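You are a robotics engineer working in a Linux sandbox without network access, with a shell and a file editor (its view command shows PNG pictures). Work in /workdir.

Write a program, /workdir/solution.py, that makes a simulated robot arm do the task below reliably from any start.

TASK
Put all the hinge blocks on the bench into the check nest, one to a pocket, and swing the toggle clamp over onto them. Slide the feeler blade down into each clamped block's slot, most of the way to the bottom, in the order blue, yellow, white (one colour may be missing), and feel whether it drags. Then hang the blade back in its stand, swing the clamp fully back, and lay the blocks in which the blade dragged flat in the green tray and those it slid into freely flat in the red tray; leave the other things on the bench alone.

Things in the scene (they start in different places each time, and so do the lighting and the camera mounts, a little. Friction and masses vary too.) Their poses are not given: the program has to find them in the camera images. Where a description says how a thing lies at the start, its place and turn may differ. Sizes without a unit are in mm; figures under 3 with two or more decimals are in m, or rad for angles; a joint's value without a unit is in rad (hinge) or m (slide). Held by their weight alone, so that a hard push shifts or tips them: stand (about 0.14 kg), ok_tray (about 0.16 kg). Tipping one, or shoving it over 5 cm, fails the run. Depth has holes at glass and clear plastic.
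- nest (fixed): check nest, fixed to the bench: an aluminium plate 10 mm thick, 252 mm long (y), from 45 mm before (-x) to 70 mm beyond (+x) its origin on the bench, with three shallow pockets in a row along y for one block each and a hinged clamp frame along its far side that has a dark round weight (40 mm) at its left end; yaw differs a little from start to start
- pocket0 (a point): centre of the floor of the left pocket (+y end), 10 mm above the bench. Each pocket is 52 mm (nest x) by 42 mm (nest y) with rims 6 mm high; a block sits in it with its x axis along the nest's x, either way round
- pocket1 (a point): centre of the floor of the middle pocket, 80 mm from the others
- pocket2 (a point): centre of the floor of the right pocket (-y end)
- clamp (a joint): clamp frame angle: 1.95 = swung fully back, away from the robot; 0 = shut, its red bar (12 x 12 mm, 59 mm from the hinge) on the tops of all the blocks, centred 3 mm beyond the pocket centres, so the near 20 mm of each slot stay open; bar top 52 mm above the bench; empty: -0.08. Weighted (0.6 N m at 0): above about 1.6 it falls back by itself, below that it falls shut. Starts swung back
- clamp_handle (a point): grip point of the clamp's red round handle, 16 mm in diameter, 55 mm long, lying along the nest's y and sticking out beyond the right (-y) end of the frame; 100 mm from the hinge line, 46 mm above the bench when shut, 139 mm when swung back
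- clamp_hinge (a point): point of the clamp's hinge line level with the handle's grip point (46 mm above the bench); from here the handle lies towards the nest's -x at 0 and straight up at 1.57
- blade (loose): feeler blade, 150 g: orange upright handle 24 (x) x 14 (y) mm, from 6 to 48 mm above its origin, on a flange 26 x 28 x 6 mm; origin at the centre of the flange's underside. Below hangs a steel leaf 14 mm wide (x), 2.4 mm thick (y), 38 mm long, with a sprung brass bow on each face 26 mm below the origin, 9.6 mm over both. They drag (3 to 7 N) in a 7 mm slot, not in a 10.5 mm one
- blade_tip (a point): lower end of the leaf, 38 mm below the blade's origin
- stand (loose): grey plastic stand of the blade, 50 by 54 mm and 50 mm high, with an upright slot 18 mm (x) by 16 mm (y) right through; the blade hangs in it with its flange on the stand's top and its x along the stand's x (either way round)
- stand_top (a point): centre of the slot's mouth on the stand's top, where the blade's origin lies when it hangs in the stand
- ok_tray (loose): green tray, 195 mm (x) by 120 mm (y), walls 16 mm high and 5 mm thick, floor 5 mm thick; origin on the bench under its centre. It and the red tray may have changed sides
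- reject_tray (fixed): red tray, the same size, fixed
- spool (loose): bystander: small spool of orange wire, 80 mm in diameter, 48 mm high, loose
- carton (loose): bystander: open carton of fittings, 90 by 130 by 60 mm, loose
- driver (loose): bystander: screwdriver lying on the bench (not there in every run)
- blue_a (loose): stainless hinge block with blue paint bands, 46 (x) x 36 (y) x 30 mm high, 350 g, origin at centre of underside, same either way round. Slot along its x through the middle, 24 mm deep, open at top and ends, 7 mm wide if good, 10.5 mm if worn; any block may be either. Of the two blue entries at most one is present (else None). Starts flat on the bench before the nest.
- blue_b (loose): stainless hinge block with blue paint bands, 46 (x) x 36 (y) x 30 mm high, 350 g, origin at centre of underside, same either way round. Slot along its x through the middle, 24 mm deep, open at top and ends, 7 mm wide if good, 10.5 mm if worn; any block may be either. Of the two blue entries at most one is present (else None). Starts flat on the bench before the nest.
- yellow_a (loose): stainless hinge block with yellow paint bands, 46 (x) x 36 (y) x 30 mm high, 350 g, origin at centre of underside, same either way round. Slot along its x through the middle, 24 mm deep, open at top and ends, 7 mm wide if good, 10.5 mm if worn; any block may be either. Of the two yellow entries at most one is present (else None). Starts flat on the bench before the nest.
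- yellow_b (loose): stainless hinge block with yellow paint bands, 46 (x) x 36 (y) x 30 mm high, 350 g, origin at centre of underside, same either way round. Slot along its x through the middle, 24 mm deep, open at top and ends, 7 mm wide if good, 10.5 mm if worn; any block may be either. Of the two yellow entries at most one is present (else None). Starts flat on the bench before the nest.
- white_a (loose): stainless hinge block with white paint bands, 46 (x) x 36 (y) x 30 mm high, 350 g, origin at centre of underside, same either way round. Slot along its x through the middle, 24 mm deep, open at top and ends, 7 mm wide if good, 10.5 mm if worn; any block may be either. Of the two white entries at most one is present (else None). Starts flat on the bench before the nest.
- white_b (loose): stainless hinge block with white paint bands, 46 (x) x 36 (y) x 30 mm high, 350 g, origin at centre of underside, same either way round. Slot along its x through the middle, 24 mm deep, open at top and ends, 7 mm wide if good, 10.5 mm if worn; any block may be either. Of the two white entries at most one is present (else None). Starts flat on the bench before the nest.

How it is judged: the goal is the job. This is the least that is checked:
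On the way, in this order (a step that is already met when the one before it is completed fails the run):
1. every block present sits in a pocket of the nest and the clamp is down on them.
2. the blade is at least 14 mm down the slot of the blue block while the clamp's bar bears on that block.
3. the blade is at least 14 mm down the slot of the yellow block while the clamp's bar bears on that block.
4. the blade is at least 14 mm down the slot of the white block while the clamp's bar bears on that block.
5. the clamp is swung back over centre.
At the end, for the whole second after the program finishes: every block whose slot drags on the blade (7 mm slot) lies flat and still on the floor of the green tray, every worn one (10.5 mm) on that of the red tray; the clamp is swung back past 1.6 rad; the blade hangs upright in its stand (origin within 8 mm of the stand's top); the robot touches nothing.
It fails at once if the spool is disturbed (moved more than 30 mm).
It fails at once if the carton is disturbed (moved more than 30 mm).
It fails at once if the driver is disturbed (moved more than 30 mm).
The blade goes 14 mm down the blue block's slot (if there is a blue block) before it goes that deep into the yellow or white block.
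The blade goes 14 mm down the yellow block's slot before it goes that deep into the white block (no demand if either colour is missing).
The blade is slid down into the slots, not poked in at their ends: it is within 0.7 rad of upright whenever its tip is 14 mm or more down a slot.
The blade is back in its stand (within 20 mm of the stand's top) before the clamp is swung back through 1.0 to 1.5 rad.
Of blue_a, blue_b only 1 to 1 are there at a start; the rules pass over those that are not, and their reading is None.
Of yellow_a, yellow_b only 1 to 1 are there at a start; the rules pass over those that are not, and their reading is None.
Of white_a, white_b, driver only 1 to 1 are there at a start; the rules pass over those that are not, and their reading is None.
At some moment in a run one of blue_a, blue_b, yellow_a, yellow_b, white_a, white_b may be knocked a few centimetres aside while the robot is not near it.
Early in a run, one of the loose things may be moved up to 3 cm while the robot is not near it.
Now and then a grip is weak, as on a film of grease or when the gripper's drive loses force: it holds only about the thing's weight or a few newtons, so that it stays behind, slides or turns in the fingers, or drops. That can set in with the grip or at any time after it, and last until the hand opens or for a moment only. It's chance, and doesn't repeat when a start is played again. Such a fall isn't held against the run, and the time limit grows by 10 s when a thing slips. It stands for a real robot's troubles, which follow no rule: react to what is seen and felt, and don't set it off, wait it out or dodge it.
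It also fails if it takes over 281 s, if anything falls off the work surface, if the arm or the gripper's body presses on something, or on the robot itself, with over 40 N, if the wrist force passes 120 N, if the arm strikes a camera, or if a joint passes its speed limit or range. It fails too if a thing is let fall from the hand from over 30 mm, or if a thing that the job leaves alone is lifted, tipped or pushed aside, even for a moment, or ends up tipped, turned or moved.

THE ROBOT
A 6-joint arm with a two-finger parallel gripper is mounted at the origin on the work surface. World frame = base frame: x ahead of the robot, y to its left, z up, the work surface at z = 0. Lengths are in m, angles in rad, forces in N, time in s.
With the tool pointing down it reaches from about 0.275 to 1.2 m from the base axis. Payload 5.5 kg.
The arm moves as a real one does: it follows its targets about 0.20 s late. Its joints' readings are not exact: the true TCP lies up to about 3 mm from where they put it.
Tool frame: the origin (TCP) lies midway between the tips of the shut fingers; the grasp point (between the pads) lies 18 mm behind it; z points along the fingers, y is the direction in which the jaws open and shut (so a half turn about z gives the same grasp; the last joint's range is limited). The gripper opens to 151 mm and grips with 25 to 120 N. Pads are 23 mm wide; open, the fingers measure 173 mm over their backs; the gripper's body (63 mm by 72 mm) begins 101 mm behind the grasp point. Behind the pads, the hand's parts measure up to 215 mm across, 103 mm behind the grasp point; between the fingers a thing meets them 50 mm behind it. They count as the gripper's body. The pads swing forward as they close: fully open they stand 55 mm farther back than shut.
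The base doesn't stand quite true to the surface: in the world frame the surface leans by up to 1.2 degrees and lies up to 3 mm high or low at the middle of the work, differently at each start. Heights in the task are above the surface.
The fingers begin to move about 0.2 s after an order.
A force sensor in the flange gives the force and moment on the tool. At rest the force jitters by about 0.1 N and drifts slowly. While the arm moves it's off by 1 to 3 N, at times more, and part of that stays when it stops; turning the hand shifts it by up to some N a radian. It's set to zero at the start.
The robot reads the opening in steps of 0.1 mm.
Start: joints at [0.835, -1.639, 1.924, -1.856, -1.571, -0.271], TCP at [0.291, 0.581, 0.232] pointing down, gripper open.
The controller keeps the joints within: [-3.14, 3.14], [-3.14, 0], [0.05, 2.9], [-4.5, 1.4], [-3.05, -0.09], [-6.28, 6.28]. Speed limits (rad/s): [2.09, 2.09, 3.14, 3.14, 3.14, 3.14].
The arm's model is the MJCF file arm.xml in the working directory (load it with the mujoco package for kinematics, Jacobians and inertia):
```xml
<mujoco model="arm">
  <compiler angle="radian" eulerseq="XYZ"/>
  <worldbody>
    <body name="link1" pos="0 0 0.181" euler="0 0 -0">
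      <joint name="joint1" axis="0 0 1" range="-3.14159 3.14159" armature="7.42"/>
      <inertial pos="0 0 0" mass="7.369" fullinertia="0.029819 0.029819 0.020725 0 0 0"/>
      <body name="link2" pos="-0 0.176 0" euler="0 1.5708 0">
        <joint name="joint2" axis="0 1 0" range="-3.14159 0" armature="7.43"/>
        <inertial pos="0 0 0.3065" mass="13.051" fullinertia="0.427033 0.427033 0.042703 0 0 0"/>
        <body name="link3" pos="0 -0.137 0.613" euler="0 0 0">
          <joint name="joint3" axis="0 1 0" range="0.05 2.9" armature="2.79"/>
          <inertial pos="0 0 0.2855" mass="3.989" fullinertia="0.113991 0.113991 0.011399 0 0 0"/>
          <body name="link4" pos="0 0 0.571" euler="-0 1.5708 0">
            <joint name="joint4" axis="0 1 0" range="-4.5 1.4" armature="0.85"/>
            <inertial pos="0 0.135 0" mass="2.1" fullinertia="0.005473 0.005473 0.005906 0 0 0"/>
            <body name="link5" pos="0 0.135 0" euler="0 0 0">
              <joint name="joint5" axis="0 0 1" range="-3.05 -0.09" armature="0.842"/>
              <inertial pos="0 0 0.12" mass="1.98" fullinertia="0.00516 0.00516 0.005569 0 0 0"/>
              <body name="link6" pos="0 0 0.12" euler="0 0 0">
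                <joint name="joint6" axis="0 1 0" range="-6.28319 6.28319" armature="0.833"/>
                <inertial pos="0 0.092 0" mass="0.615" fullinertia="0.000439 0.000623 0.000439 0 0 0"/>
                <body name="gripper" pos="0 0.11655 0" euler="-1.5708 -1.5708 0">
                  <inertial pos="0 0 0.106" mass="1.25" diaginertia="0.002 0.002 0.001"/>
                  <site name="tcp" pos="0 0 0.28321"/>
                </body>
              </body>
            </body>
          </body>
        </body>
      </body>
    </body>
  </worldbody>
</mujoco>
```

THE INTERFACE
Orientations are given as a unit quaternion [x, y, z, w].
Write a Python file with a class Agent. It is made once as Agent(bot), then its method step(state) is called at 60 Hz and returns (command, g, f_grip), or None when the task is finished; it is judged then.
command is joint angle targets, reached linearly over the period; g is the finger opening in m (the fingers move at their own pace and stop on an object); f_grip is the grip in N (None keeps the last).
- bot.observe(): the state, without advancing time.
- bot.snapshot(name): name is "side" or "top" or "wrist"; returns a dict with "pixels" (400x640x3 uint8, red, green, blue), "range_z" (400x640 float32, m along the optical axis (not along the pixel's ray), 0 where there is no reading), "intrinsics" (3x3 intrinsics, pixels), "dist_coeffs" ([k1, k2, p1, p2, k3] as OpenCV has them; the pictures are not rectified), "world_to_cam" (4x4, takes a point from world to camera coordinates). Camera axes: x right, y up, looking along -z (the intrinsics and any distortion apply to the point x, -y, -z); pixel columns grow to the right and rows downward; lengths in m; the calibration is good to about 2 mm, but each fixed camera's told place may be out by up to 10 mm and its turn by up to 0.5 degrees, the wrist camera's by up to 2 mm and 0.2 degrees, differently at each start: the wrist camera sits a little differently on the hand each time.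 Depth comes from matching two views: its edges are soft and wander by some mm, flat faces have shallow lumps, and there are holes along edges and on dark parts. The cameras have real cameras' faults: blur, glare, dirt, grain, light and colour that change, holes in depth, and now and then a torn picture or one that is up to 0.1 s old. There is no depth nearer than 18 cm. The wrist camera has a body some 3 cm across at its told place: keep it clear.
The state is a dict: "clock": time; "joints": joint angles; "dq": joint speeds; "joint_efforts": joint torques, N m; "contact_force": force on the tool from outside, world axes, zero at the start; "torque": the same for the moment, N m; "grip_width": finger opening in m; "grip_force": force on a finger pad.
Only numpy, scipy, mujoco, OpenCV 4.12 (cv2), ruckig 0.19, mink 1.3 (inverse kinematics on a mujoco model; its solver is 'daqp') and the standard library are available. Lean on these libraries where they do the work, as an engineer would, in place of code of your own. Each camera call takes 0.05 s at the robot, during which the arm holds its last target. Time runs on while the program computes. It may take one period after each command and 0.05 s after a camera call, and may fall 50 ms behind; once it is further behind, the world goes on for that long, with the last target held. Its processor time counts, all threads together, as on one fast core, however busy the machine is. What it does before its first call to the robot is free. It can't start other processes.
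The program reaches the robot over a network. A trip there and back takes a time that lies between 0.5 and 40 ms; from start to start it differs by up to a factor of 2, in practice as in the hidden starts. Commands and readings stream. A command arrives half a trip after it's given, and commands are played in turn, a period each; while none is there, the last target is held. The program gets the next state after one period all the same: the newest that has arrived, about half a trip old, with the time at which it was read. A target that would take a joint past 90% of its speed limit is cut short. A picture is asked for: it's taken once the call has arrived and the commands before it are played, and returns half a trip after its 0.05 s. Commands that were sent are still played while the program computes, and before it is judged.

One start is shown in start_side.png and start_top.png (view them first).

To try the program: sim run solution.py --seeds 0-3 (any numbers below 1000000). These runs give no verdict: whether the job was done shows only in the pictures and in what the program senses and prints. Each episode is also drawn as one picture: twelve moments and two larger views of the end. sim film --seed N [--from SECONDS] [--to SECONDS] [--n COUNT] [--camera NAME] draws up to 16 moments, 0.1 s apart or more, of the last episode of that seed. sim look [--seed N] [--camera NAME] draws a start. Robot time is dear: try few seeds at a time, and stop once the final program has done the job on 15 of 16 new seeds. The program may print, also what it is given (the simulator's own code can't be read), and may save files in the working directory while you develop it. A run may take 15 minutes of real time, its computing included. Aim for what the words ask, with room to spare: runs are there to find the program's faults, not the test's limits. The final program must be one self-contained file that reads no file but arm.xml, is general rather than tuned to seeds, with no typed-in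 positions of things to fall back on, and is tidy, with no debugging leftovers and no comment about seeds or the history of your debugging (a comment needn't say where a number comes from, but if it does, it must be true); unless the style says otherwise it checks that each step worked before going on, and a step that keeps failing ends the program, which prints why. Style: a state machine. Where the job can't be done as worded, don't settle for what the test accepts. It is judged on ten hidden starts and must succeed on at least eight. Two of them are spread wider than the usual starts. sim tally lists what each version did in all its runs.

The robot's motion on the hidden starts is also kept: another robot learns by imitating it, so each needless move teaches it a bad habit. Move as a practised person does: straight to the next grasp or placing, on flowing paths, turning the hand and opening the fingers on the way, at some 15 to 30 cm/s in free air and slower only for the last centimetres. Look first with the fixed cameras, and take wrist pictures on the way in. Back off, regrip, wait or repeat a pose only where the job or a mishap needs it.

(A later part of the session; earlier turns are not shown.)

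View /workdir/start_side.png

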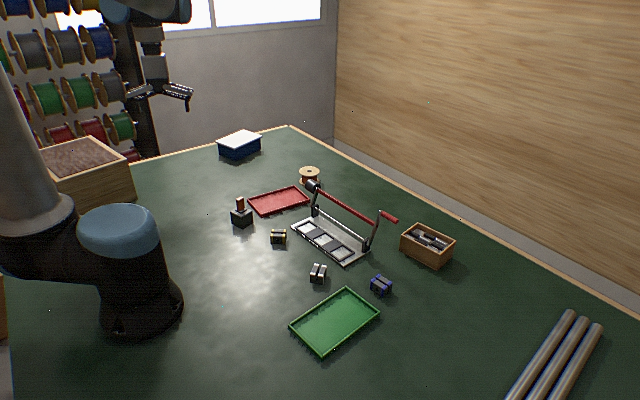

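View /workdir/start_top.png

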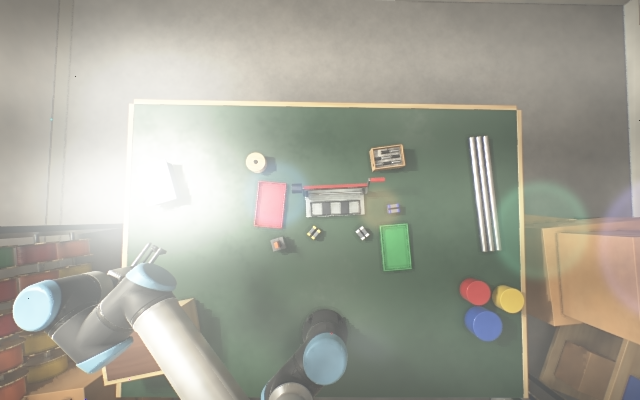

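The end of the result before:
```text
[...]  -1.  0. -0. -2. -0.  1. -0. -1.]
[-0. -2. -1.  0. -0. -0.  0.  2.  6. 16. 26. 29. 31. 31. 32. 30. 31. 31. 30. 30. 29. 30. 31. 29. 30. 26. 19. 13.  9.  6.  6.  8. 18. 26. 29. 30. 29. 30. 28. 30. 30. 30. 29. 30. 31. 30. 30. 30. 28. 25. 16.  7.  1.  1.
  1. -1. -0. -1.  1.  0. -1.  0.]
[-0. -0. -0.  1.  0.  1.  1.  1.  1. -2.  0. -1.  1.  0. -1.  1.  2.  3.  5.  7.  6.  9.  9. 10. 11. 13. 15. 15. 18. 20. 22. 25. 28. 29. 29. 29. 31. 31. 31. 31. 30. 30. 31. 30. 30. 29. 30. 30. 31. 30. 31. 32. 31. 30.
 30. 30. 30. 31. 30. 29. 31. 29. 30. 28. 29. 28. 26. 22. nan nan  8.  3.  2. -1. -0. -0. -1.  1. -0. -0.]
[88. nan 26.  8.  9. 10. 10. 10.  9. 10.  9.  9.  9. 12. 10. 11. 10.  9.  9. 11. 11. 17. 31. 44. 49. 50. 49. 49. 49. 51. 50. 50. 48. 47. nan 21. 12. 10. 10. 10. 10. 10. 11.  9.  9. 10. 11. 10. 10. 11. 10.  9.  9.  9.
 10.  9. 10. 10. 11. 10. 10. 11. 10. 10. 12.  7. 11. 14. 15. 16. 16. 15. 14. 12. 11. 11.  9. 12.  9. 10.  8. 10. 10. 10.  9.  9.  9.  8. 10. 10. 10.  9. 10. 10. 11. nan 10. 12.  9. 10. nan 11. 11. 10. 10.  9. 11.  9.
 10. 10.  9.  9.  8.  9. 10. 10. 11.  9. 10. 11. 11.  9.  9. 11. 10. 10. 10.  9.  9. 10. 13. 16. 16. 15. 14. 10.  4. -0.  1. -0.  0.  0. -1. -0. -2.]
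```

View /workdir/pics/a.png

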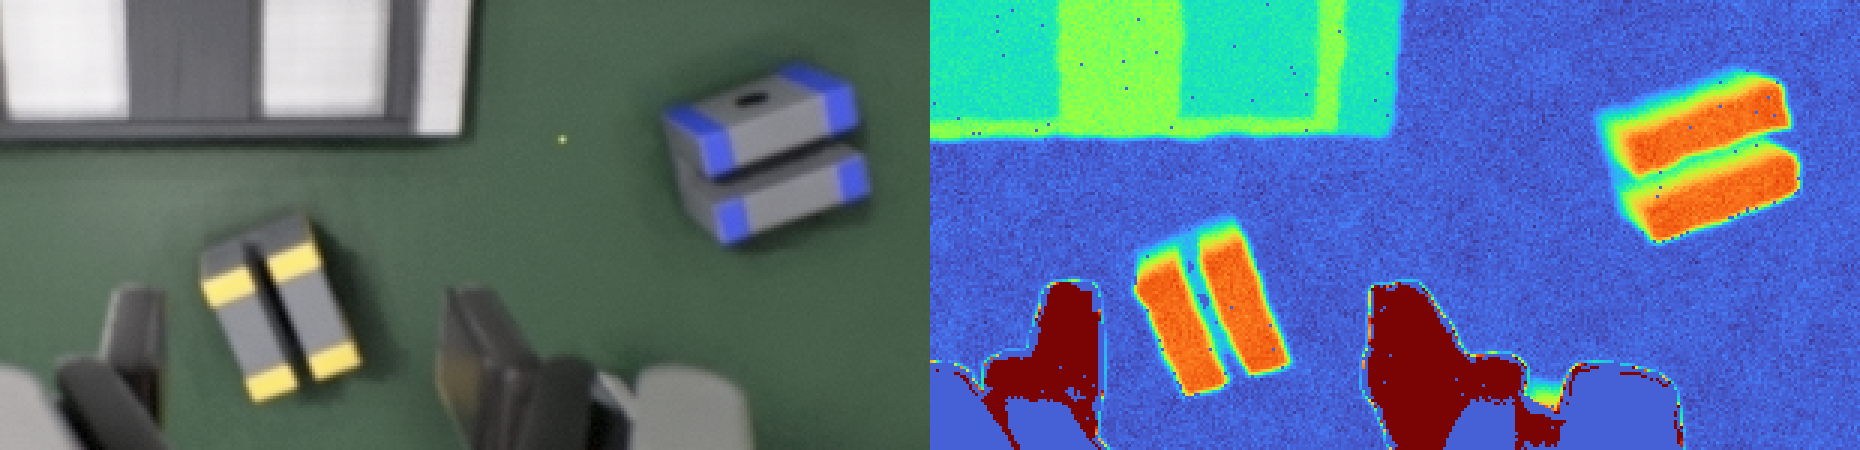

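```bash
cd /workdir; cat > dev/p1_geo.py <<'E'
"""Hinge block check: load the nest, clamp, gauge the slots by feel, sort into the trays.

The program has four layers: box models of the things, vision that fits those models to
depth pictures, an arm that flows through overlapping legs, and the job's state machine.
All poses are in the bench frame: the base frame, levelled so that the bench is z = 0.
"""
import itertools
from collections import Counter, deque
from dataclasses import dataclass, field

import cv2
import mink
import mujoco
import numpy as np
import ruckig
from scipy import ndimage
from scipy.optimize import linear_sum_assignment
from scipy.spatial.transform import Rotation

cv2.setNumThreads(1)

DT = 1 / 60
MM = 1e-3
X, Y, Z, RX, RY, RZ = range(6)
FLAT = (X, Y, RZ)
FREE = (X, Y, Z, RX, RY, RZ)


# --------------------------------------------------------------------------- geometry

def pose(x=0.0, y=0.0, z=0.0, yaw=0.0):
    c, s = np.cos(yaw), np.sin(yaw)
    return np.array([[c, -s, 0, x], [s, c, 0, y], [0, 0, 1, z], [0, 0, 0, 1.0]])


def turn(rotvec):
    T = np.eye(4)
    T[:3, :3] = Rotation.from_rotvec(rotvec).as_matrix()
    return T


def inv(T):
    return np.linalg.inv(T)


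def apply(T, points):
    return np.asarray(points) @ T[:3, :3].T + T[:3, 3]


def yaw_of(T):
    return np.arctan2(T[1, 0], T[0, 0])


def lean_of(T):
    """Angle between a pose's z axis and the vertical."""
    return np.arccos(np.clip(T[2, 2], -1, 1))


def wrap(angle, period=2 * np.pi):
    return (angle + period / 2) % period - period / 2


def distance(A, B):
    """Horizontal distance between two poses."""
    return np.linalg.norm(A[:2, 3] - B[:2, 3])


def swing(a, b):
    """Rotation vector of the shortest turn that takes direction a to direction b."""
    axis = np.cross(a, b)
    sine = np.linalg.norm(axis)
    return axis * np.arctan2(sine, np.dot(a, b)) / max(sine, 1e-9)


HALF_TURN = pose(yaw=np.pi)
QUARTER_TURN = pose(yaw=np.pi / 2)
DOWN = turn([np.pi, 0, 0])
UP = np.array([0, 0, 1.0])


class Shape:
    """A union of boxes, each given as (x0, x1, y0, y1, z0, z1) in mm."""

    def __init__(self, *boxes):
        self.boxes = boxes
        limits = np.array(boxes, float).reshape(-1, 3, 2) * MM
        self.low, self.high = limits[..., 0], limits[..., 1]
        bounds = np.stack([self.low.min(0), self.high.max(0)], 1)
        self.centre = bounds.mean(1)
        self.size = bounds[:, 1] - bounds[:, 0]
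        self.corners = np.array(list(itertools.product(*bounds)))
        self.samples = np.vstack([
            list(itertools.product(*(np.linspace(a, b, 2 + int((b - a) / 0.012)) for a, b in box)))
            for box in limits])

    def gap(self, T, points):
        """Distance of each point from the shape at pose T; negative inside."""
        local = apply(inv(T), points)[:, None]
        excess = np.maximum(self.low - local, local - self.high)
        return (np.linalg.norm(np.maximum(excess, 0), axis=2) + np.minimum(excess.max(2), 0)).min(1)

    def cast(self, T, eye, rays, depth):
        """Depth along the rays (3 x n) once the shape at pose T is put before `depth`."""
        back = inv(T)
        eye = apply(back, eye)
        slope = 1 / (np.einsum('ij,jn->in', back[:3, :3].astype(np.float32), rays) + 1e-9)
        for low, high in zip(np.float32(self.low - eye), np.float32(self.high - eye)):
            a, b = low[:, None] * slope, high[:, None] * slope
            near, far = np.minimum(a, b).max(0), np.maximum(a, b).min(0)
            depth = np.where((near <= far) & (near < depth) & (near > 0), near, depth)
        return depth


# ------------------------------------------------------------------------- the things

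BLOCK = Shape((-23, 23, -18, -4.4, 0, 30), (-23, 23, 4.4, 18, 0, 30), (-23, 23, -18, 18, 0, 6))
BLADE = Shape((-12, 12, -7, 7, 6, 48), (-13, 13, -14, 14, 0, 6), (-7, 7, -1.2, 1.2, -38, 0))
STAND = Shape((-25, -9, -27, 27, 0, 50), (9, 25, -27, 27, 0, 50),
              (-9, 9, -27, -8, 0, 50), (-9, 9, 8, 27, 0, 50))
STAND_WITH_BLADE = Shape((-25, 25, -27, 27, 0, 50), (-13, 13, -14, 14, 50, 56), (-12, 12, -7, 7, 56, 98))
TRAY = Shape((-97.5, 97.5, -60, 60, 0, 5), (-97.5, 97.5, -60, -55, 0, 16), (-97.5, 97.5, 55, 60, 0, 16),
             (-97.5, -92.5, -60, 60, 0, 16), (92.5, 97.5, -60, 60, 0, 16))
# The nest's frame has its origin on the bench under the middle pocket.
NEST = Shape((-33, 82, -126, 126, 0, 10), (-32, -26, -108, 108, 10, 16), (26, 32, -108, 108, 10, 16),
             (-26, 26, -108, -101, 10, 16), (-26, 26, -59, -21, 10, 16),
             (-26, 26, 21, 59, 10, 16), (-26, 26, 101, 108, 10, 16))
HINGE = Shape((58, 66, -126, 126, 42, 50), (52, 74, -126, -112, 10, 55), (52, 74, 112, 126, 10, 55))
# The clamp's frame has its origin on the hinge line and is square with the nest when shut.
HANDLE = Shape((-108, -92, -192, -137, -4, 4), (-104, -96, -192, -137, -8, 8))
CLAMP = Shape((-65, -53, -134, 134, -6, 6), (-105, 5, -138, -129, -6, 6), (-105, 5, 129, 138, -6, 6),
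              (-118, -82, 138, 172, -18, 18), *HANDLE.boxes)

POCKETS = [pose(0, y, 10 * MM) for y in (80 * MM, 0, -80 * MM)]
HINGE_LINE = pose(62 * MM, 0, 46 * MM)
HANDLE_POINT = pose(-100 * MM, -166 * MM, 0)
CLAMP_BACK = 1.95
STAND_TOP = pose(z=50 * MM)
BLOCK_HEIGHT = 30 * MM
TRAY_FLOOR = 5 * MM
LEAF = 38 * MM


def clamp_pose(nest, angle):
    return nest @ HINGE_LINE @ turn([0, angle, 0])


def nest_bodies(nest, angle):
    return [(NEST, nest), (HINGE, nest), (CLAMP, clamp_pose(nest, angle))]


def setback(opening):
    """How far the finger tips stand behind the TCP: they swing on 80 mm links."""
    return 0.08 - np.sqrt(0.08 ** 2 - (min(opening, 0.151) / 2) ** 2)


def hand_boxes(opening):
    """Fingers and their links in the tool frame, in mm."""
    half, tip = opening / 2 / MM, -setback(opening) / MM
    return [box for side in (-1, 1) for box in (
        (-12, 12, *sorted((side * half, side * (half + 11))), tip - 35, tip),
        (-20, 20, *sorted((side * half, side * (half + 32))), -125, tip - 32))]


E
cat > dev/p2_vis.py <<'E'
# ----------------------------------------------------------------------------- vision

DEPTH_BLUR = 1.1
REACH = ((0.15, 0.95), (-0.7, 0.7))


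def pixel_rays(shot):
    """Ray of every pixel in the camera frame, scaled to unit depth."""
    rows, cols = shot['range_z'].shape
    step = 4
    grid = np.stack(np.meshgrid(np.arange(cols // step), np.arange(rows // step)), -1) * step + (step - 1) / 2
    flat = cv2.undistortPoints(grid.reshape(-1, 1, 2), np.array(shot['intrinsics']), np.array(shot['dist_coeffs']))
    flat = cv2.resize(flat.reshape(grid.shape), (cols, rows))
    return np.dstack([flat[..., 0], -flat[..., 1], -np.ones((rows, cols))]).astype(np.float32)


def fit_plane(points, plane, bands):
    """Refit z = a x + b y + c to the points that lie within ever narrower bands about it."""
    design = np.c_[points[:, :2], np.ones(len(points))]
    for band in bands:
        near = np.abs(points[:, 2] - design @ plane) < band
        if near.sum() < 20:
            break
        plane = np.linalg.lstsq(design[near], points[near, 2], rcond=None)[0]
    return plane


class View:
    """One picture as points in the bench frame, levelled on the bench that it shows."""

    def __init__(self, shot, rays, camera):
        self.rgb, self.depth, self.rays = shot['pixels'], shot['range_z'], rays
        self.lens = np.array(shot['intrinsics']), np.array(shot['dist_coeffs'])
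        self.valid = self.depth > 0
        local = cv2.multiply(rays, cv2.merge([self.depth] * 3))
        sparse = apply(camera, local[::7, ::7][self.valid[::7, ::7]])
        (x0, x1), (y0, y1) = REACH
        sparse = sparse[(sparse[:, 0] > x0) & (sparse[:, 0] < x1) & (sparse[:, 1] > y0) & (sparse[:, 1] < y1)]
        self.plane = fit_plane(sparse, np.zeros(3), (0.03, 0.012, 0.006, 0.004, 0.003, 0.003))
        level = np.eye(4)
        level[2, [0, 1, 3]] = -self.plane
        self.camera = level @ camera
        self.points = cv2.transform(local, self.camera[:3])
        self.tool = None

    def hide_hand(self, tool, opening):
        """Drop the pixels that show the fingers or are smeared by their edges."""
        self.tool = tool
        local = cv2.transform(self.points, inv(tool)[:3])
        hand = cv2.morphologyEx(np.uint8(~self.valid), cv2.MORPH_OPEN, np.ones((7, 7), np.uint8))
        for box in hand_boxes(opening):
            low, high = (np.reshape(box, (3, 2)).T + [[-1.5], [1.5]]) * MM
            hand |= cv2.inRange(local, tuple(low), tuple(high))
        self.valid &= cv2.dilate(hand, np.ones((7, 7), np.uint8)) == 0

    def project(self, points):
        local = apply(inv(self.camera), points) * [1, -1, -1]
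        local[:, 2] = np.maximum(local[:, 2], 0.05)
        return cv2.projectPoints(local, np.zeros(3), np.zeros(3), *self.lens)[0][:, 0]

    def window(self, points, stride=1):
        """Rows and columns of the part of the picture that holds the points."""
        pixels, size = self.project(points), self.depth.shape[::-1]
        low = np.clip(pixels.min(0), 0, np.subtract(size, 8)).astype(int)
        high = np.clip(pixels.max(0), low + 8, size).astype(int)
        return slice(low[1], high[1], stride), slice(low[0], high[0], stride)

    def around(self, centre, radius, top=0.12):
        """Points and colours within a square about `centre`, up to height `top`."""
        box = itertools.product(*[(c - radius, c + radius) for c in centre[:2]], (0, top))
        window = self.window(np.array(list(box)))
        points = self.points[window]
        keep = (self.valid[window] & (points[..., 2] < top) & (np.abs(points[..., 0] - centre[0]) < radius)
                & (np.abs(points[..., 1] - centre[1]) < radius))
        return points[keep], self.rgb[window][keep]

    def share_seen(self, shape, T):
        """Share of a thing that lies in the picture with nothing in front of it."""
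        points = apply(T, shape.samples)
        cols, rows = np.round(self.project(points)).astype(int).T
        inside = (cols >= 0) & (cols < self.depth.shape[1]) & (rows >= 0) & (rows < self.depth.shape[0])
        pixels = rows[inside], cols[inside]
        return np.sum(self.valid[pixels] & (self.points[pixels][:, 2] < points[:, 2].max() + 0.01)) / len(points)


class Patch:
    """The part of a view about one thing, in which poses of its model are tried."""

    def __init__(self, view, shape, T, scenery=(), margin=0.010, stride=1):
        self.shape, self.stride = shape, stride
        corners = shape.corners + np.sign(shape.corners - shape.centre) * margin
        window = view.window(apply(T, corners), stride)
        self.depth, self.valid = view.depth[window], view.valid[window]
        self.eye = view.camera[:3, 3]
        self.rays = np.einsum('ij,nj->in', np.float32(view.camera[:3, :3]), view.rays[window].reshape(-1, 3),
                              order='C')
        self.backdrop = np.float32(-self.eye[2]) / np.minimum(self.rays[2], -0.05)
        for other, at in scenery:
            rows, cols = view.window(apply(at, other.corners))
            if all(a.start < b.stop and b.start < a.stop for a, b in zip((rows, cols), window)):
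                self.backdrop = other.cast(at, self.eye, self.rays, self.backdrop)

    def error(self, T, blur=0.0):
        """Rendered less measured depth; T = None renders the scene without the thing."""
        depth = self.backdrop if T is None else self.shape.cast(T, self.eye, self.rays, self.backdrop)
        depth = cv2.GaussianBlur(depth.reshape(self.depth.shape), (0, 0), DEPTH_BLUR / self.stride)
        error = np.clip(depth - self.depth, -0.04, 0.04) * self.valid
        return (cv2.GaussianBlur(error, (0, 0), blur / self.stride) if blur else error).ravel()

    def cost(self, T):
        return np.minimum(np.abs(self.error(T)), 0.008).sum()

    def quality(self, T):
        """Share of the depth error under the thing that it explains: near 1 if it is there."""
        present, absent = self.error(T), self.error(None)
        under = np.abs(present - absent) > 0.004
        unexplained, total = (np.minimum(np.abs(e[under]), 0.012).sum() for e in (present, absent))
        return 1 - unexplained / total if under.sum() > 20 and total > 0 else 0.0

    def fit(self, T, freedoms=FLAT, blurs=(3, 3, 1.5, 1, 0.7)):
        """Robust Gauss-Newton steps along the thing's own axes, from coarse to fine."""
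        centre = pose(*self.shape.centre)
        pixel = self.stride * np.linalg.norm(self.eye - T[:3, 3]) / 360
        arm = np.linalg.norm(self.shape.size) / 3
        units = np.diag([pixel] * 3 + [pixel / arm] * 3)[list(freedoms)]

        def moved(twist):
            return T @ centre @ pose(*twist[:3]) @ turn(twist[3:]) @ inv(centre)

        for blur in blurs:
            error = self.error(T, blur)
            jacobian = np.array([self.error(moved(unit), blur) - error for unit in units])
            weighted = jacobian / (1 + (error / (0.003 + 0.002 * blur)) ** 2)
            normal = np.einsum('in,jn->ij', weighted, jacobian) + 1e-5 * np.eye(len(units))
            step = -np.linalg.solve(normal, np.einsum('in,n->i', weighted, error))
            T = moved(np.clip(step, -2 * blur - 1, 2 * blur + 1) @ units)
        return T


class HeightMap:
    """Heights of points on a grid; cells without a point are unknown (nan)."""

    def __init__(self, points, bounds, cell):
        self.cell, self.corner = cell, np.array(bounds)[:, 0]
        size = np.ceil(np.ptp(bounds, axis=1) / cell).astype(int)
        index = np.floor((points[:, :2] - self.corner) / cell).astype(int)
        inside = np.all((index >= 0) & (index < size), axis=1)
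        cells = np.ravel_multi_index(index[inside].T, size)
        count = np.bincount(cells, minlength=size.prod())
        total = np.bincount(cells, points[inside, 2], size.prod())
        self.height = np.where(count > 0, total / np.maximum(count, 1), np.nan).reshape(size)
        self.xy = np.moveaxis(np.indices(size) + 0.5, 0, -1) * cell + self.corner

    def erase(self, bodies, margin):
        for shape, T in bodies:
            mask = np.zeros(self.height.shape, np.uint8)
            outline = np.int32((apply(T, shape.corners)[:, :2] - self.corner) / self.cell)[:, ::-1]
            hull = cv2.convexHull(np.ascontiguousarray(outline))
            cv2.fillConvexPoly(mask, hull, 1)
            cv2.polylines(mask, [hull], True, 1, 1 + 2 * int(margin / self.cell))
            self.height[mask > 0] = np.nan

    def match(self, shape, low, high, yaws, bias=0.0):
        """Best place for the shape's outline on cells between two heights, with lower ones round it.

        Returns the pose and a score, which is 1 for a perfect match that is seen in full.
        """
        ramp = np.clip((self.height - low) / 0.003, -1, 1)
        evidence = np.float32(np.where(self.height < high, ramp, 0))
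        rim = max(0.008, 2 * self.cell)
        half = int((np.linalg.norm(shape.size[:2]) / 2 + rim) / self.cell) + 1
        grid = np.moveaxis(np.indices((2 * half + 1,) * 2) - half, 0, -1) * self.cell
        best = (-np.inf, None)
        for yaw in yaws:
            excess = (np.abs(grid @ pose(yaw=yaw)[:2, :2]) - shape.size[:2] / 2).max(-1)
            kernel = np.float32(np.where(excess < 0, 1, np.where(excess < rim, -0.7, 0)))
            score = cv2.filter2D(evidence, -1, kernel / np.abs(kernel).sum(), borderType=cv2.BORDER_CONSTANT)
            cell = np.unravel_index(np.argmax(score + bias), score.shape)
            if score[cell] > best[0]:
                best = score[cell], pose(*self.xy[cell], 0, yaw) @ pose(*-shape.centre[:2])
        return best[1], best[0]


def local_map(view, centre, radius, cell, top=0.12):
    return HeightMap(view.around(centre, radius, top)[0], [(c - radius, c + radius) for c in centre[:2]], cell)


def bench_map(view):
    points = view.points[view.valid]
    return HeightMap(points[points[:, 2] < 0.2], REACH, 0.006)


E
cat > dev/t1.py <<'E'
import pickle,glob,time
exec(open('dev/p1_geo.py').read()+open('dev/p2_vis.py').read())
np.set_printoptions(precision=1,suppress=True,linewidth=170)
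XC=np.array([[-0.0009,0.9329,0.3602,0.09886],[1,.0006,.0009,-.02],[.0006,.3602,-.9329,-.22289],[0,0,0,1]])
def fm(T): return '(%.1f %.1f %.1f)'%(T[0,3]*1e3,T[1,3]*1e3,np.degrees(wrap(yaw_of(T),np.pi)))
class tm:
    def __init__(s,n):s.n=n
    def __enter__(s):s.t=time.process_time()
    def __exit__(s,*a):TT.setdefault(s.n,[]).append(time.process_time()-s.t)
TT={};R={}
def mk(s):
    if s['name'] not in R:R[s['name']]=pixel_rays(s)
    with tm('view'+s['name']):
        v=View(s,R[s['name']],inv(s['world_to_cam']))
        if s['name']=='wrist':v.hide_hand(v.camera@inv(XC),s['st']['grip_width'])
    return v
if __name__=='__main__':
 for f in sorted(glob.glob('data/c1*')):
    shots,log=pickle.load(open(f,'rb'));v=mk(shots[0])
    with tm('map'):m=bench_map(v)
    with tm('nestm'):nest,sc=m.match(NEST,.0075,.07,np.arange(-.7,.71,.1))
    print('nest',fm(nest),sc)
    with tm('nestf'):
        p=Patch(v,NEST,nest,margin=.02);nest=p.fit(nest)
    print('nest',fm(nest),p.quality(nest))
    m.erase(nest_bodies(nest,1.95),.008)
    for k in range(3):
        with tm('tray'):T,sc=m.match(TRAY,.0028,.02,np.arange(-1.5,1.6,.15))
        print('tray',fm(T),sc);m.erase([(TRAY,T)],.005) if k<2 else 0
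    B=[]
    for k in range(5):
        with tm('blockm'):T,sc=m.match(BLOCK,.015,.04,np.arange(4)*np.pi/4)
        print('block',fm(T),sc);m.erase([(BLOCK,T)],.005)
        if sc>.5:B.append(T)
    for s in shots[2:-2]:
        v=mk(s);o=''
        if v.share_seen(NEST,nest)>.3:
            with tm('nestw'):
                p=Patch(v,NEST,nest,nest_bodies(nest,1.95)[1:],stride=2);nest=p.fit(nest,blurs=(4,4,3,2,1));o+='N%s q%.2f s%.2f | '%(fm(nest),p.quality(nest),v.share_seen(NEST,nest))
        else:o+=' '*38
        for i,b in enumerate(B):
            if v.share_seen(BLOCK,b)<.7: o+=' '*31;continue
            with tm('bm'):
                hm=local_map(v,b[:3,3],.06,.0025);T,sc=hm.match(BLOCK,.02,.06,np.arange(12)*np.pi/12)
            with tm('bf'):
                p=Patch(v,BLOCK,T,nest_bodies(nest,1.95));T=min((T,T@QUARTER_TURN),key=p.cost);T=p.fit(T);q=p.quality(T)
            o+='%s q%.2f %.2f '%(fm(T),q,sc)
        print(s['tag'][:2],o)
 print({k:round(np.mean(v)*1e3,1) for k,v in TT.items()})
E
python dev/t1.py
```

```text
nest (566.5 59.0 0.0) 0.5955504
nest (567.5 58.7 1.8) 0.5085188
tray (399.0 389.0 -0.0) 0.5281482
tray (387.0 -421.0 8.6) 0.3502863
tray (759.0 -691.0 8.6) 0.2959818
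block (477.0 -7.0 0.0) 0.6729898
block (423.0 -145.0 45.0) 0.6594049
block (531.0 -163.0 -45.0) 0.64780205
block (531.0 -163.0 -45.0) 0.43997863
block (531.0 -163.0 -45.0) 0.43997863
mv N(562.6 67.8 1.2) q0.90 s0.78 | (473.4 -2.7 21.2) q0.84 0.71 (415.9 -136.7 73.6) q0.78 0.56                                
mv N(565.1 67.9 0.6) q0.89 s0.92 | (476.3 -2.0 21.5) q0.85 0.74 (419.4 -135.8 76.9) q0.77 0.61 (528.7 -154.0 -68.5) q0.81 0.52 
st N(565.1 67.9 0.6) q0.89 s0.93 | (476.2 -1.9 20.4) q0.83 0.75 (419.0 -136.0 76.7) q0.73 0.57 (528.6 -154.3 -68.8) q0.81 0.49 
mv N(566.0 67.6 0.8) q0.91 s0.87 | (477.1 -2.0 21.2) q0.85 0.67 (419.9 -136.8 76.1) q0.77 0.61 (529.3 -154.5 -67.8) q0.83 0.53 
mv N(567.4 66.9 0.7) q0.92 s0.78 | (478.8 -2.8 20.9) q0.81 0.64 (421.1 -137.2 76.1) q0.78 0.67 (531.2 -155.8 -69.2) q0.80 0.55 
st N(567.6 66.7 0.9) q0.92 s0.78 | (478.7 -2.9 22.3) q0.78 0.63 (421.4 -137.3 76.3) q0.80 0.66 (531.2 -155.0 -68.7) q0.83 0.54 
mv N(567.5 66.5 0.9) q0.92 s0.78 | (478.5 -3.0 22.2) q0.78 0.64 (421.2 -137.3 76.0) q0.82 0.66 (531.0 -155.3 -68.5) q0.85 0.56 
mv N(567.4 66.3 0.7) q0.93 s0.48 | (478.3 -3.3 21.5) q0.83 0.63 (420.9 -137.6 76.5) q0.79 0.66 (530.9 -155.9 -68.7) q0.83 0.52 
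st N(567.4 66.1 0.5) q0.93 s0.37 | (478.2 -3.6 21.8) q0.83 0.61 (421.1 -137.5 76.3) q0.80 0.68 (530.7 -155.8 -68.8) q0.85 0.55 
mv N(567.3 66.4 0.6) q0.93 s0.50 | (478.1 -3.3 21.7) q0.80 0.63 (421.0 -137.4 77.2) q0.79 0.69 (530.8 -155.5 -69.2) q0.84 0.54 
mv N(567.2 67.0 0.9) q0.91 s0.89 | (478.1 -2.8 22.9) q0.82 0.63                                (530.7 -154.8 -69.9) q0.85 0.59 
st N(567.7 67.4 0.8) q0.89 s0.92 | (478.3 -2.3 21.9) q0.81 0.62                                (530.5 -155.1 -68.6) q0.86 0.61 
mv N(569.2 66.7 0.9) q0.89 s0.95 |                                (422.0 -136.6 75.9) q0.85 0.80 (531.7 -155.2 -68.7) q0.84 0.59 
mv                                       (480.6 -3.7 22.2) q0.87 0.72 (423.1 -137.5 75.3) q0.83 0.78 (533.1 -156.5 -69.9) q0.81 0.53 
st                                       (480.7 -4.0 21.8) q0.86 0.76 (423.1 -137.7 75.2) q0.79 0.76 (533.4 -156.6 -68.5) q0.80 0.53 
mv N(569.5 65.1 0.8) q0.90 s0.93 | (480.8 -4.2 23.1) q0.86 0.66 (423.6 -137.8 75.5) q0.83 0.59 (533.3 -156.7 -69.7) q0.76 0.50 
mv                                       (480.7 -4.7 22.2) q0.89 0.80 (423.3 -138.4 74.3) q0.85 0.78 (533.5 -157.1 -68.1) q0.81 0.53 
st                                       (480.8 -4.6 22.1) q0.89 0.78 (423.2 -138.5 75.5) q0.82 0.78 (533.2 -157.1 -68.3) q0.82 0.52 
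nest (578.6 -46.6 -5.7) 0.61051035
nest (579.6 -47.7 -7.8) 0.5471291
tray (363.0 -445.0 -0.0) 0.37609974
tray (753.0 -679.0 8.6) 0.32725406
tray (537.0 317.0 -0.0) 0.3156482
block (453.0 23.0 45.0) 0.771591
block (471.0 -67.0 -45.0) 0.7253837
block (579.0 131.0 0.0) 0.68904066
block (567.0 131.0 -90.0) 0.46268663
block (453.0 23.0 45.0) 0.44760585
mv                                       (442.6 22.9 56.0) q0.85 0.70 (459.9 -71.6 63.1) q0.81 0.65 (569.7 131.3 -8.0) q0.88 0.69 
mv N(569.6 -48.1 -7.1) q0.86 s0.93 | (445.0 22.5 54.2) q0.80 0.64 (462.5 -71.4 61.9) q0.80 0.65 (572.2 131.4 -7.9) q0.83 0.60 
st N(568.9 -48.1 -7.2) q0.90 s0.93 | (445.0 22.6 54.2) q0.81 0.64 (462.0 -71.9 62.6) q0.81 0.62 (572.1 131.2 -6.5) q0.85 0.62 
mv N(569.8 -48.6 -7.2) q0.90 s0.93 | (446.1 22.5 55.0) q0.78 0.62 (463.3 -71.7 63.8) q0.80 0.61 (573.3 131.0 -7.0) q0.82 0.51 
mv N(571.4 -49.3 -7.1) q0.92 s0.76 | (447.0 21.3 54.6) q0.81 0.67 (464.6 -72.4 63.6) q0.80 0.66 (574.2 130.4 -7.1) q0.85 0.57 
st N(571.5 -49.6 -7.2) q0.92 s0.75 | (447.1 21.2 54.5) q0.83 0.68 (464.4 -72.9 62.8) q0.81 0.67 (574.2 130.2 -7.2) q0.85 0.57 
mv N(571.2 -49.6 -7.2) q0.92 s0.71 | (446.9 21.3 54.9) q0.82 0.70 (464.4 -72.6 63.8) q0.82 0.66 (573.9 130.2 -7.2) q0.83 0.58 
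mv N(571.4 -49.8 -7.0) q0.93 s0.44 | (446.7 21.0 54.4) q0.82 0.68 (464.5 -72.9 64.4) q0.81 0.66                                
st N(571.1 -49.9 -7.0) q0.93 s0.34 | (446.8 20.4 54.1) q0.82 0.69 (464.2 -73.1 63.7) q0.81 0.64                                
mv N(571.2 -49.7 -7.0) q0.93 s0.46 | (447.0 21.2 54.5) q0.85 0.70 (464.2 -72.8 63.4) q0.81 0.66                                
mv N(571.1 -49.5 -7.0) q0.92 s0.88 | (447.0 21.7 54.5) q0.82 0.63 (464.1 -72.4 64.0) q0.82 0.46 (573.8 130.3 -7.9) q0.85 0.59 
st N(571.0 -49.0 -7.1) q0.91 s0.98 | (446.9 21.8 54.3) q0.86 0.55                                (573.7 130.6 -7.5) q0.85 0.58 
mv N(571.8 -48.8 -7.3) q0.91 s0.97 |                                (464.9 -71.5 64.4) q0.84 0.80 (574.8 130.4 -7.7) q0.86 0.73 
mv N(573.8 -49.0 -7.2) q0.86 s0.47 | (449.9 21.7 54.9) q0.82 0.73 (467.6 -72.4 63.0) q0.82 0.75                                
st N(572.8 -49.4 -6.2) q0.89 s0.42 | (450.6 21.7 54.1) q0.83 0.73 (467.5 -72.3 63.5) q0.82 0.73                                
mv N(573.6 -50.1 -7.2) q0.89 s0.93 | (449.8 20.7 53.2) q0.85 0.60                                (576.3 129.9 -9.1) q0.85 0.73 
mv N(573.8 -51.6 -7.2) q0.94 s0.40 | (449.1 19.4 53.1) q0.88 0.71 (466.5 -74.4 63.5) q0.85 0.76                                
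st                                       (445.5 17.7 -33.5) q0.63 0.60 (466.6 -74.7 63.0) q0.85 0.75                                
nest (566.6 62.6 5.7) 0.55101025
nest (565.0 61.0 6.1) 0.51961875
tray (393.0 467.0 -0.0) 0.41987994
tray (447.0 -241.0 -0.0) 0.3930505
tray (753.0 -673.0 8.6) 0.37689915
block (399.0 143.0 45.0) 0.7526694
block (465.0 -37.0 0.0) 0.6420722
block (453.0 65.0 0.0) 0.5393763
block (441.0 65.0 -90.0) 0.4701493
block (393.0 143.0 45.0) 0.43954474
mv N(565.3 46.7 5.9) q0.90 s0.69 |                                (469.6 -51.9 -81.1) q0.74 0.43 (456.6 52.6 10.4) q0.89 0.72 
mv N(568.1 47.5 5.5) q0.86 s0.92 | (403.7 131.0 40.9) q0.78 0.63 (472.8 -51.7 -82.4) q0.79 0.48 (459.9 53.3 10.2) q0.83 0.63 
st N(568.2 47.5 5.6) q0.90 s0.93 | (403.8 131.1 39.8) q0.76 0.64 (472.7 -52.1 -82.0) q0.79 0.48 (459.8 53.4 10.9) q0.81 0.60 
mv N(569.2 47.4 5.7) q0.91 s0.89 | (404.9 130.4 40.7) q0.80 0.64 (473.3 -52.1 -82.1) q0.81 0.50 (459.6 53.5 10.3) q0.80 0.56 
mv N(570.9 46.7 5.9) q0.92 s0.77 | (406.0 130.1 40.6) q0.81 0.75 (474.8 -52.1 -80.1) q0.81 0.58 (461.6 52.3 10.9) q0.81 0.56 
st N(570.8 46.5 5.9) q0.92 s0.77 | (406.4 130.4 41.5) q0.84 0.76 (475.2 -52.8 -81.1) q0.76 0.54 (461.6 52.3 10.1) q0.80 0.56 
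mv N(570.5 46.6 5.7) q0.92 s0.72 | (406.5 130.1 40.5) q0.84 0.80 (475.2 -52.6 -80.9) q0.78 0.55 (461.2 52.6 10.0) q0.81 0.59 
mv N(570.6 46.3 5.9) q0.93 s0.45 | (406.2 129.7 41.1) q0.84 0.81 (474.7 -52.3 -80.7) q0.79 0.58 (461.0 52.3 10.4) q0.82 0.58 
st N(570.5 46.3 5.9) q0.93 s0.35 | (405.7 129.7 40.7) q0.87 0.83 (474.9 -52.6 -79.8) q0.82 0.55 (461.6 52.0 10.4) q0.81 0.58 
mv N(570.5 46.4 5.8) q0.93 s0.47 | (405.7 130.0 41.3) q0.85 0.82 (474.8 -52.5 -80.9) q0.83 0.55 (461.5 52.3 10.2) q0.84 0.56 
mv N(570.4 47.2 5.9) q0.92 s0.87 | (405.2 130.5 40.2) q0.86 0.70 (474.8 -51.8 -81.0) q0.81 0.56 (461.2 53.2 10.6) q0.83 0.43 
st N(570.2 47.4 5.6) q0.91 s0.98 | (405.4 130.4 40.7) q0.87 0.68 (474.8 -51.5 -80.2) q0.87 0.41                                
mv N(572.3 47.1 5.7) q0.88 s0.93 |                                (476.9 -52.0 -79.8) q0.80 0.57                                
mv                                                                      (479.0 -53.6 -81.1) q0.76 0.52 (461.2 51.7 -68.9) q0.41 0.57 
st                                                                      (479.4 -53.8 -81.7) q0.78 0.50 (466.4 51.3 9.6) q0.86 0.62 
mv N(574.1 46.0 5.4) q0.89 s0.94 | (410.2 128.8 41.3) q0.85 0.70                                (465.7 51.5 10.1) q0.87 0.74 
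mv                                                                      (477.5 -54.0 -80.7) q0.79 0.51                                
st                                                                      (477.4 -54.1 -80.8) q0.82 0.51                                
nest (626.5 5.0 0.0) 0.50108457
nest (630.0 5.0 -3.8) 0.5046047
tray (417.0 -337.0 -0.0) 0.44381797
tray (417.0 443.0 -0.0) 0.33352843
tray (771.0 -685.0 8.6) 0.27361816
block (507.0 -19.0 45.0) 0.74337184
block (447.0 -67.0 45.0) 0.7027434
block (477.0 -211.0 -45.0) 0.65476036
block (231.0 -109.0 0.0) 0.46521002
block (219.0 -109.0 -90.0) 0.4701493
mv                                       (494.3 -21.8 61.6) q0.83 0.57 (430.9 -73.3 46.7) q0.84 0.59                                
mv N(618.5 -0.8 -4.2) q0.83 s0.90 | (497.2 -21.9 60.0) q0.76 0.51 (433.8 -71.2 46.9) q0.81 0.50 (463.0 -214.0 -15.8) q0.83 0.73 
st N(616.1 -0.8 -6.4) q0.91 s0.91 | (497.4 -21.5 60.5) q0.78 0.53 (434.0 -71.5 48.3) q0.80 0.50 (462.5 -214.0 -16.5) q0.83 0.74 
mv N(616.8 -1.1 -6.4) q0.92 s0.71 | (497.6 -21.4 60.2) q0.84 0.59 (434.0 -71.9 49.0) q0.82 0.53 (462.7 -213.2 -14.0) q0.86 0.74 
mv N(618.2 -0.8 -6.1) q0.92 s0.34 | (498.7 -21.9 60.2) q0.81 0.59 (435.3 -72.1 48.1) q0.79 0.53 (464.6 -213.6 -15.2) q0.84 0.74 
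st N(618.3 -1.1 -6.0) q0.92 s0.33 | (499.1 -22.0 59.0) q0.78 0.60 (435.1 -72.0 47.7) q0.79 0.53 (464.6 -213.6 -15.6) q0.85 0.73 
mv                                       (498.8 -21.6 60.0) q0.77 0.58 (434.6 -72.3 48.1) q0.80 0.55 (464.3 -213.7 -16.5) q0.86 0.73 
mv                                       (498.4 -21.7 60.5) q0.80 0.59 (434.9 -72.0 47.6) q0.82 0.53 (464.6 -213.8 -16.2) q0.88 0.77 
st                                       (498.3 -22.0 59.7) q0.83 0.61 (434.7 -72.3 47.7) q0.81 0.53 (464.3 -213.8 -15.4) q0.89 0.77 
mv                                       (498.3 -21.6 60.2) q0.79 0.57 (435.0 -71.5 47.6) q0.81 0.57 (464.2 -213.6 -15.0) q0.89 0.80 
mv N(617.6 -0.2 -6.2) q0.93 s0.55 | (498.2 -20.9 59.7) q0.81 0.58                                (464.0 -212.5 -16.7) q0.89 0.76 
st N(617.7 0.1 -6.1) q0.93 s0.81 | (498.6 -20.3 59.5) q0.81 0.57                                (463.8 -212.2 -16.5) q0.87 0.74 
mv N(618.4 0.9 -6.3) q0.91 s0.93 | (499.4 -19.7 58.4) q0.80 0.51 (435.3 -69.9 45.9) q0.85 0.56 (465.0 -211.4 -16.0) q0.85 0.60 
mv N(620.6 2.0 -6.3) q0.87 s0.64 | (501.0 -18.8 60.7) q0.84 0.52 (437.3 -69.3 50.3) q0.80 0.51 (466.7 -210.7 -15.8) q0.78 0.58 
st N(619.8 1.6 -5.8) q0.89 s0.52 | (501.4 -19.2 60.2) q0.78 0.51 (437.6 -69.7 49.4) q0.83 0.47 (466.9 -210.9 -15.3) q0.79 0.60 
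mv N(620.2 0.3 -6.2) q0.90 s0.94 | (500.9 -20.4 59.7) q0.81 0.54                                (467.1 -212.5 -15.6) q0.83 0.59 
mv                                       (501.6 -22.0 60.6) q0.86 0.63 (437.6 -72.0 48.2) q0.87 0.70 (467.0 -214.1 -16.1) q0.81 0.60 
st                                       (501.6 -22.0 60.5) q0.86 0.60 (437.6 -72.1 48.9) q0.86 0.70 (467.6 -214.2 -16.3) q0.84 0.61 
nest (590.6 -100.6 -5.7) 0.5163878
nest (590.9 -101.5 -5.0) 0.49119502
tray (471.0 383.0 8.6) 0.31719756
tray (483.0 -427.0 -0.0) 0.31157386
tray (753.0 -685.0 8.6) 0.29007968
block (477.0 -175.0 45.0) 0.70132184
block (765.0 -91.0 0.0) 0.67754024
block (819.0 -103.0 0.0) 0.6557689
block (507.0 -19.0 0.0) 0.6459551
block (831.0 -103.0 -90.0) 0.46268663
mv                                                                                                                                    (512.1 -20.1 66.7) q0.87 0.57 
mv N(593.2 -100.8 -6.4) q0.89 s0.73 | (487.1 -177.4 24.6) q0.86 0.69                                                               (514.9 -20.2 68.0) q0.81 0.52 
st N(593.0 -100.9 -6.5) q0.91 s0.75 | (486.9 -176.9 23.8) q0.87 0.71                                                               (515.1 -20.6 67.6) q0.80 0.53 
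mv N(593.6 -101.2 -6.3) q0.91 s0.86 | (488.7 -177.6 22.8) q0.86 0.75                                                               (515.6 -20.9 68.5) q0.83 0.55 
mv N(595.4 -102.0 -6.2) q0.92 s0.57 | (489.2 -178.3 23.2) q0.85 0.75                                                               (517.1 -21.2 67.7) q0.82 0.52 
st N(595.5 -102.1 -6.0) q0.93 s0.51 | (489.6 -178.6 23.1) q0.84 0.74                                                               (517.0 -21.8 68.7) q0.80 0.53 
mv N(595.3 -102.0 -6.1) q0.92 s0.47 | (489.4 -178.2 23.4) q0.85 0.75                                                               (516.8 -21.5 68.2) q0.80 0.53 
mv                                       (489.0 -178.5 23.5) q0.87 0.77                                                               (516.9 -21.8 67.4) q0.81 0.51 
st                                       (489.2 -178.6 23.0) q0.88 0.79                                                               (516.8 -21.8 68.1) q0.80 0.51 
mv                                       (489.2 -178.5 23.1) q0.87 0.78                                                               (516.6 -21.8 68.2) q0.83 0.55 
mv N(594.9 -101.6 -6.1) q0.93 s0.78 | (489.2 -177.8 24.0) q0.86 0.73                                                               (516.6 -21.2 67.8) q0.82 0.55 
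st N(595.0 -101.4 -6.2) q0.92 s0.89 | (489.4 -177.3 22.6) q0.86 0.70                                                               (516.6 -20.9 67.6) q0.82 0.58 
mv N(595.9 -102.6 -6.2) q0.91 s0.83 | (490.0 -178.2 23.2) q0.80 0.62                                                               (517.6 -21.8 67.2) q0.80 0.49 
mv N(596.1 -103.2 -6.1) q0.90 s0.76 | (490.5 -179.1 22.1) q0.79 0.67 (782.9 -90.6 -15.8) q-0.10 0.30 (821.7 -108.7 18.0) q-0.07 0.35 (520.6 -27.9 -20.2) q0.54 0.33 
st N(595.9 -103.6 -5.5) q0.90 s0.68 | (490.6 -179.3 22.8) q0.82 0.70 (782.7 -95.9 16.3) q-0.08 0.32 (821.9 -104.5 -4.8) q-0.03 0.36 (518.5 -22.3 70.4) q0.77 0.34 
mv N(596.8 -103.7 -6.3) q0.90 s0.93 | (491.0 -179.9 23.6) q0.81 0.76 (784.0 -93.7 18.6) q0.07 0.31                                (518.6 -23.5 68.1) q0.82 0.52 
mv                                       (491.5 -179.6 23.7) q0.84 0.75                                                               (518.8 -23.2 68.3) q0.85 0.54 
st                                       (491.3 -179.5 23.3) q0.82 0.76                                                               (518.9 -23.3 68.6) q0.83 0.52 
{'viewtop': np.float64(22.5), 'map': np.float64(80.4), 'nestm': np.float64(273.3), 'nestf': np.float64(25.0), 'tray': np.float64(538.0), 'blockm': np.float64(58.9), 'viewwrist': np.float64(16.6), 'nestw': np.float64(47.2), 'bm': np.float64(72.4), 'bf': np.float64(28.3)}
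```

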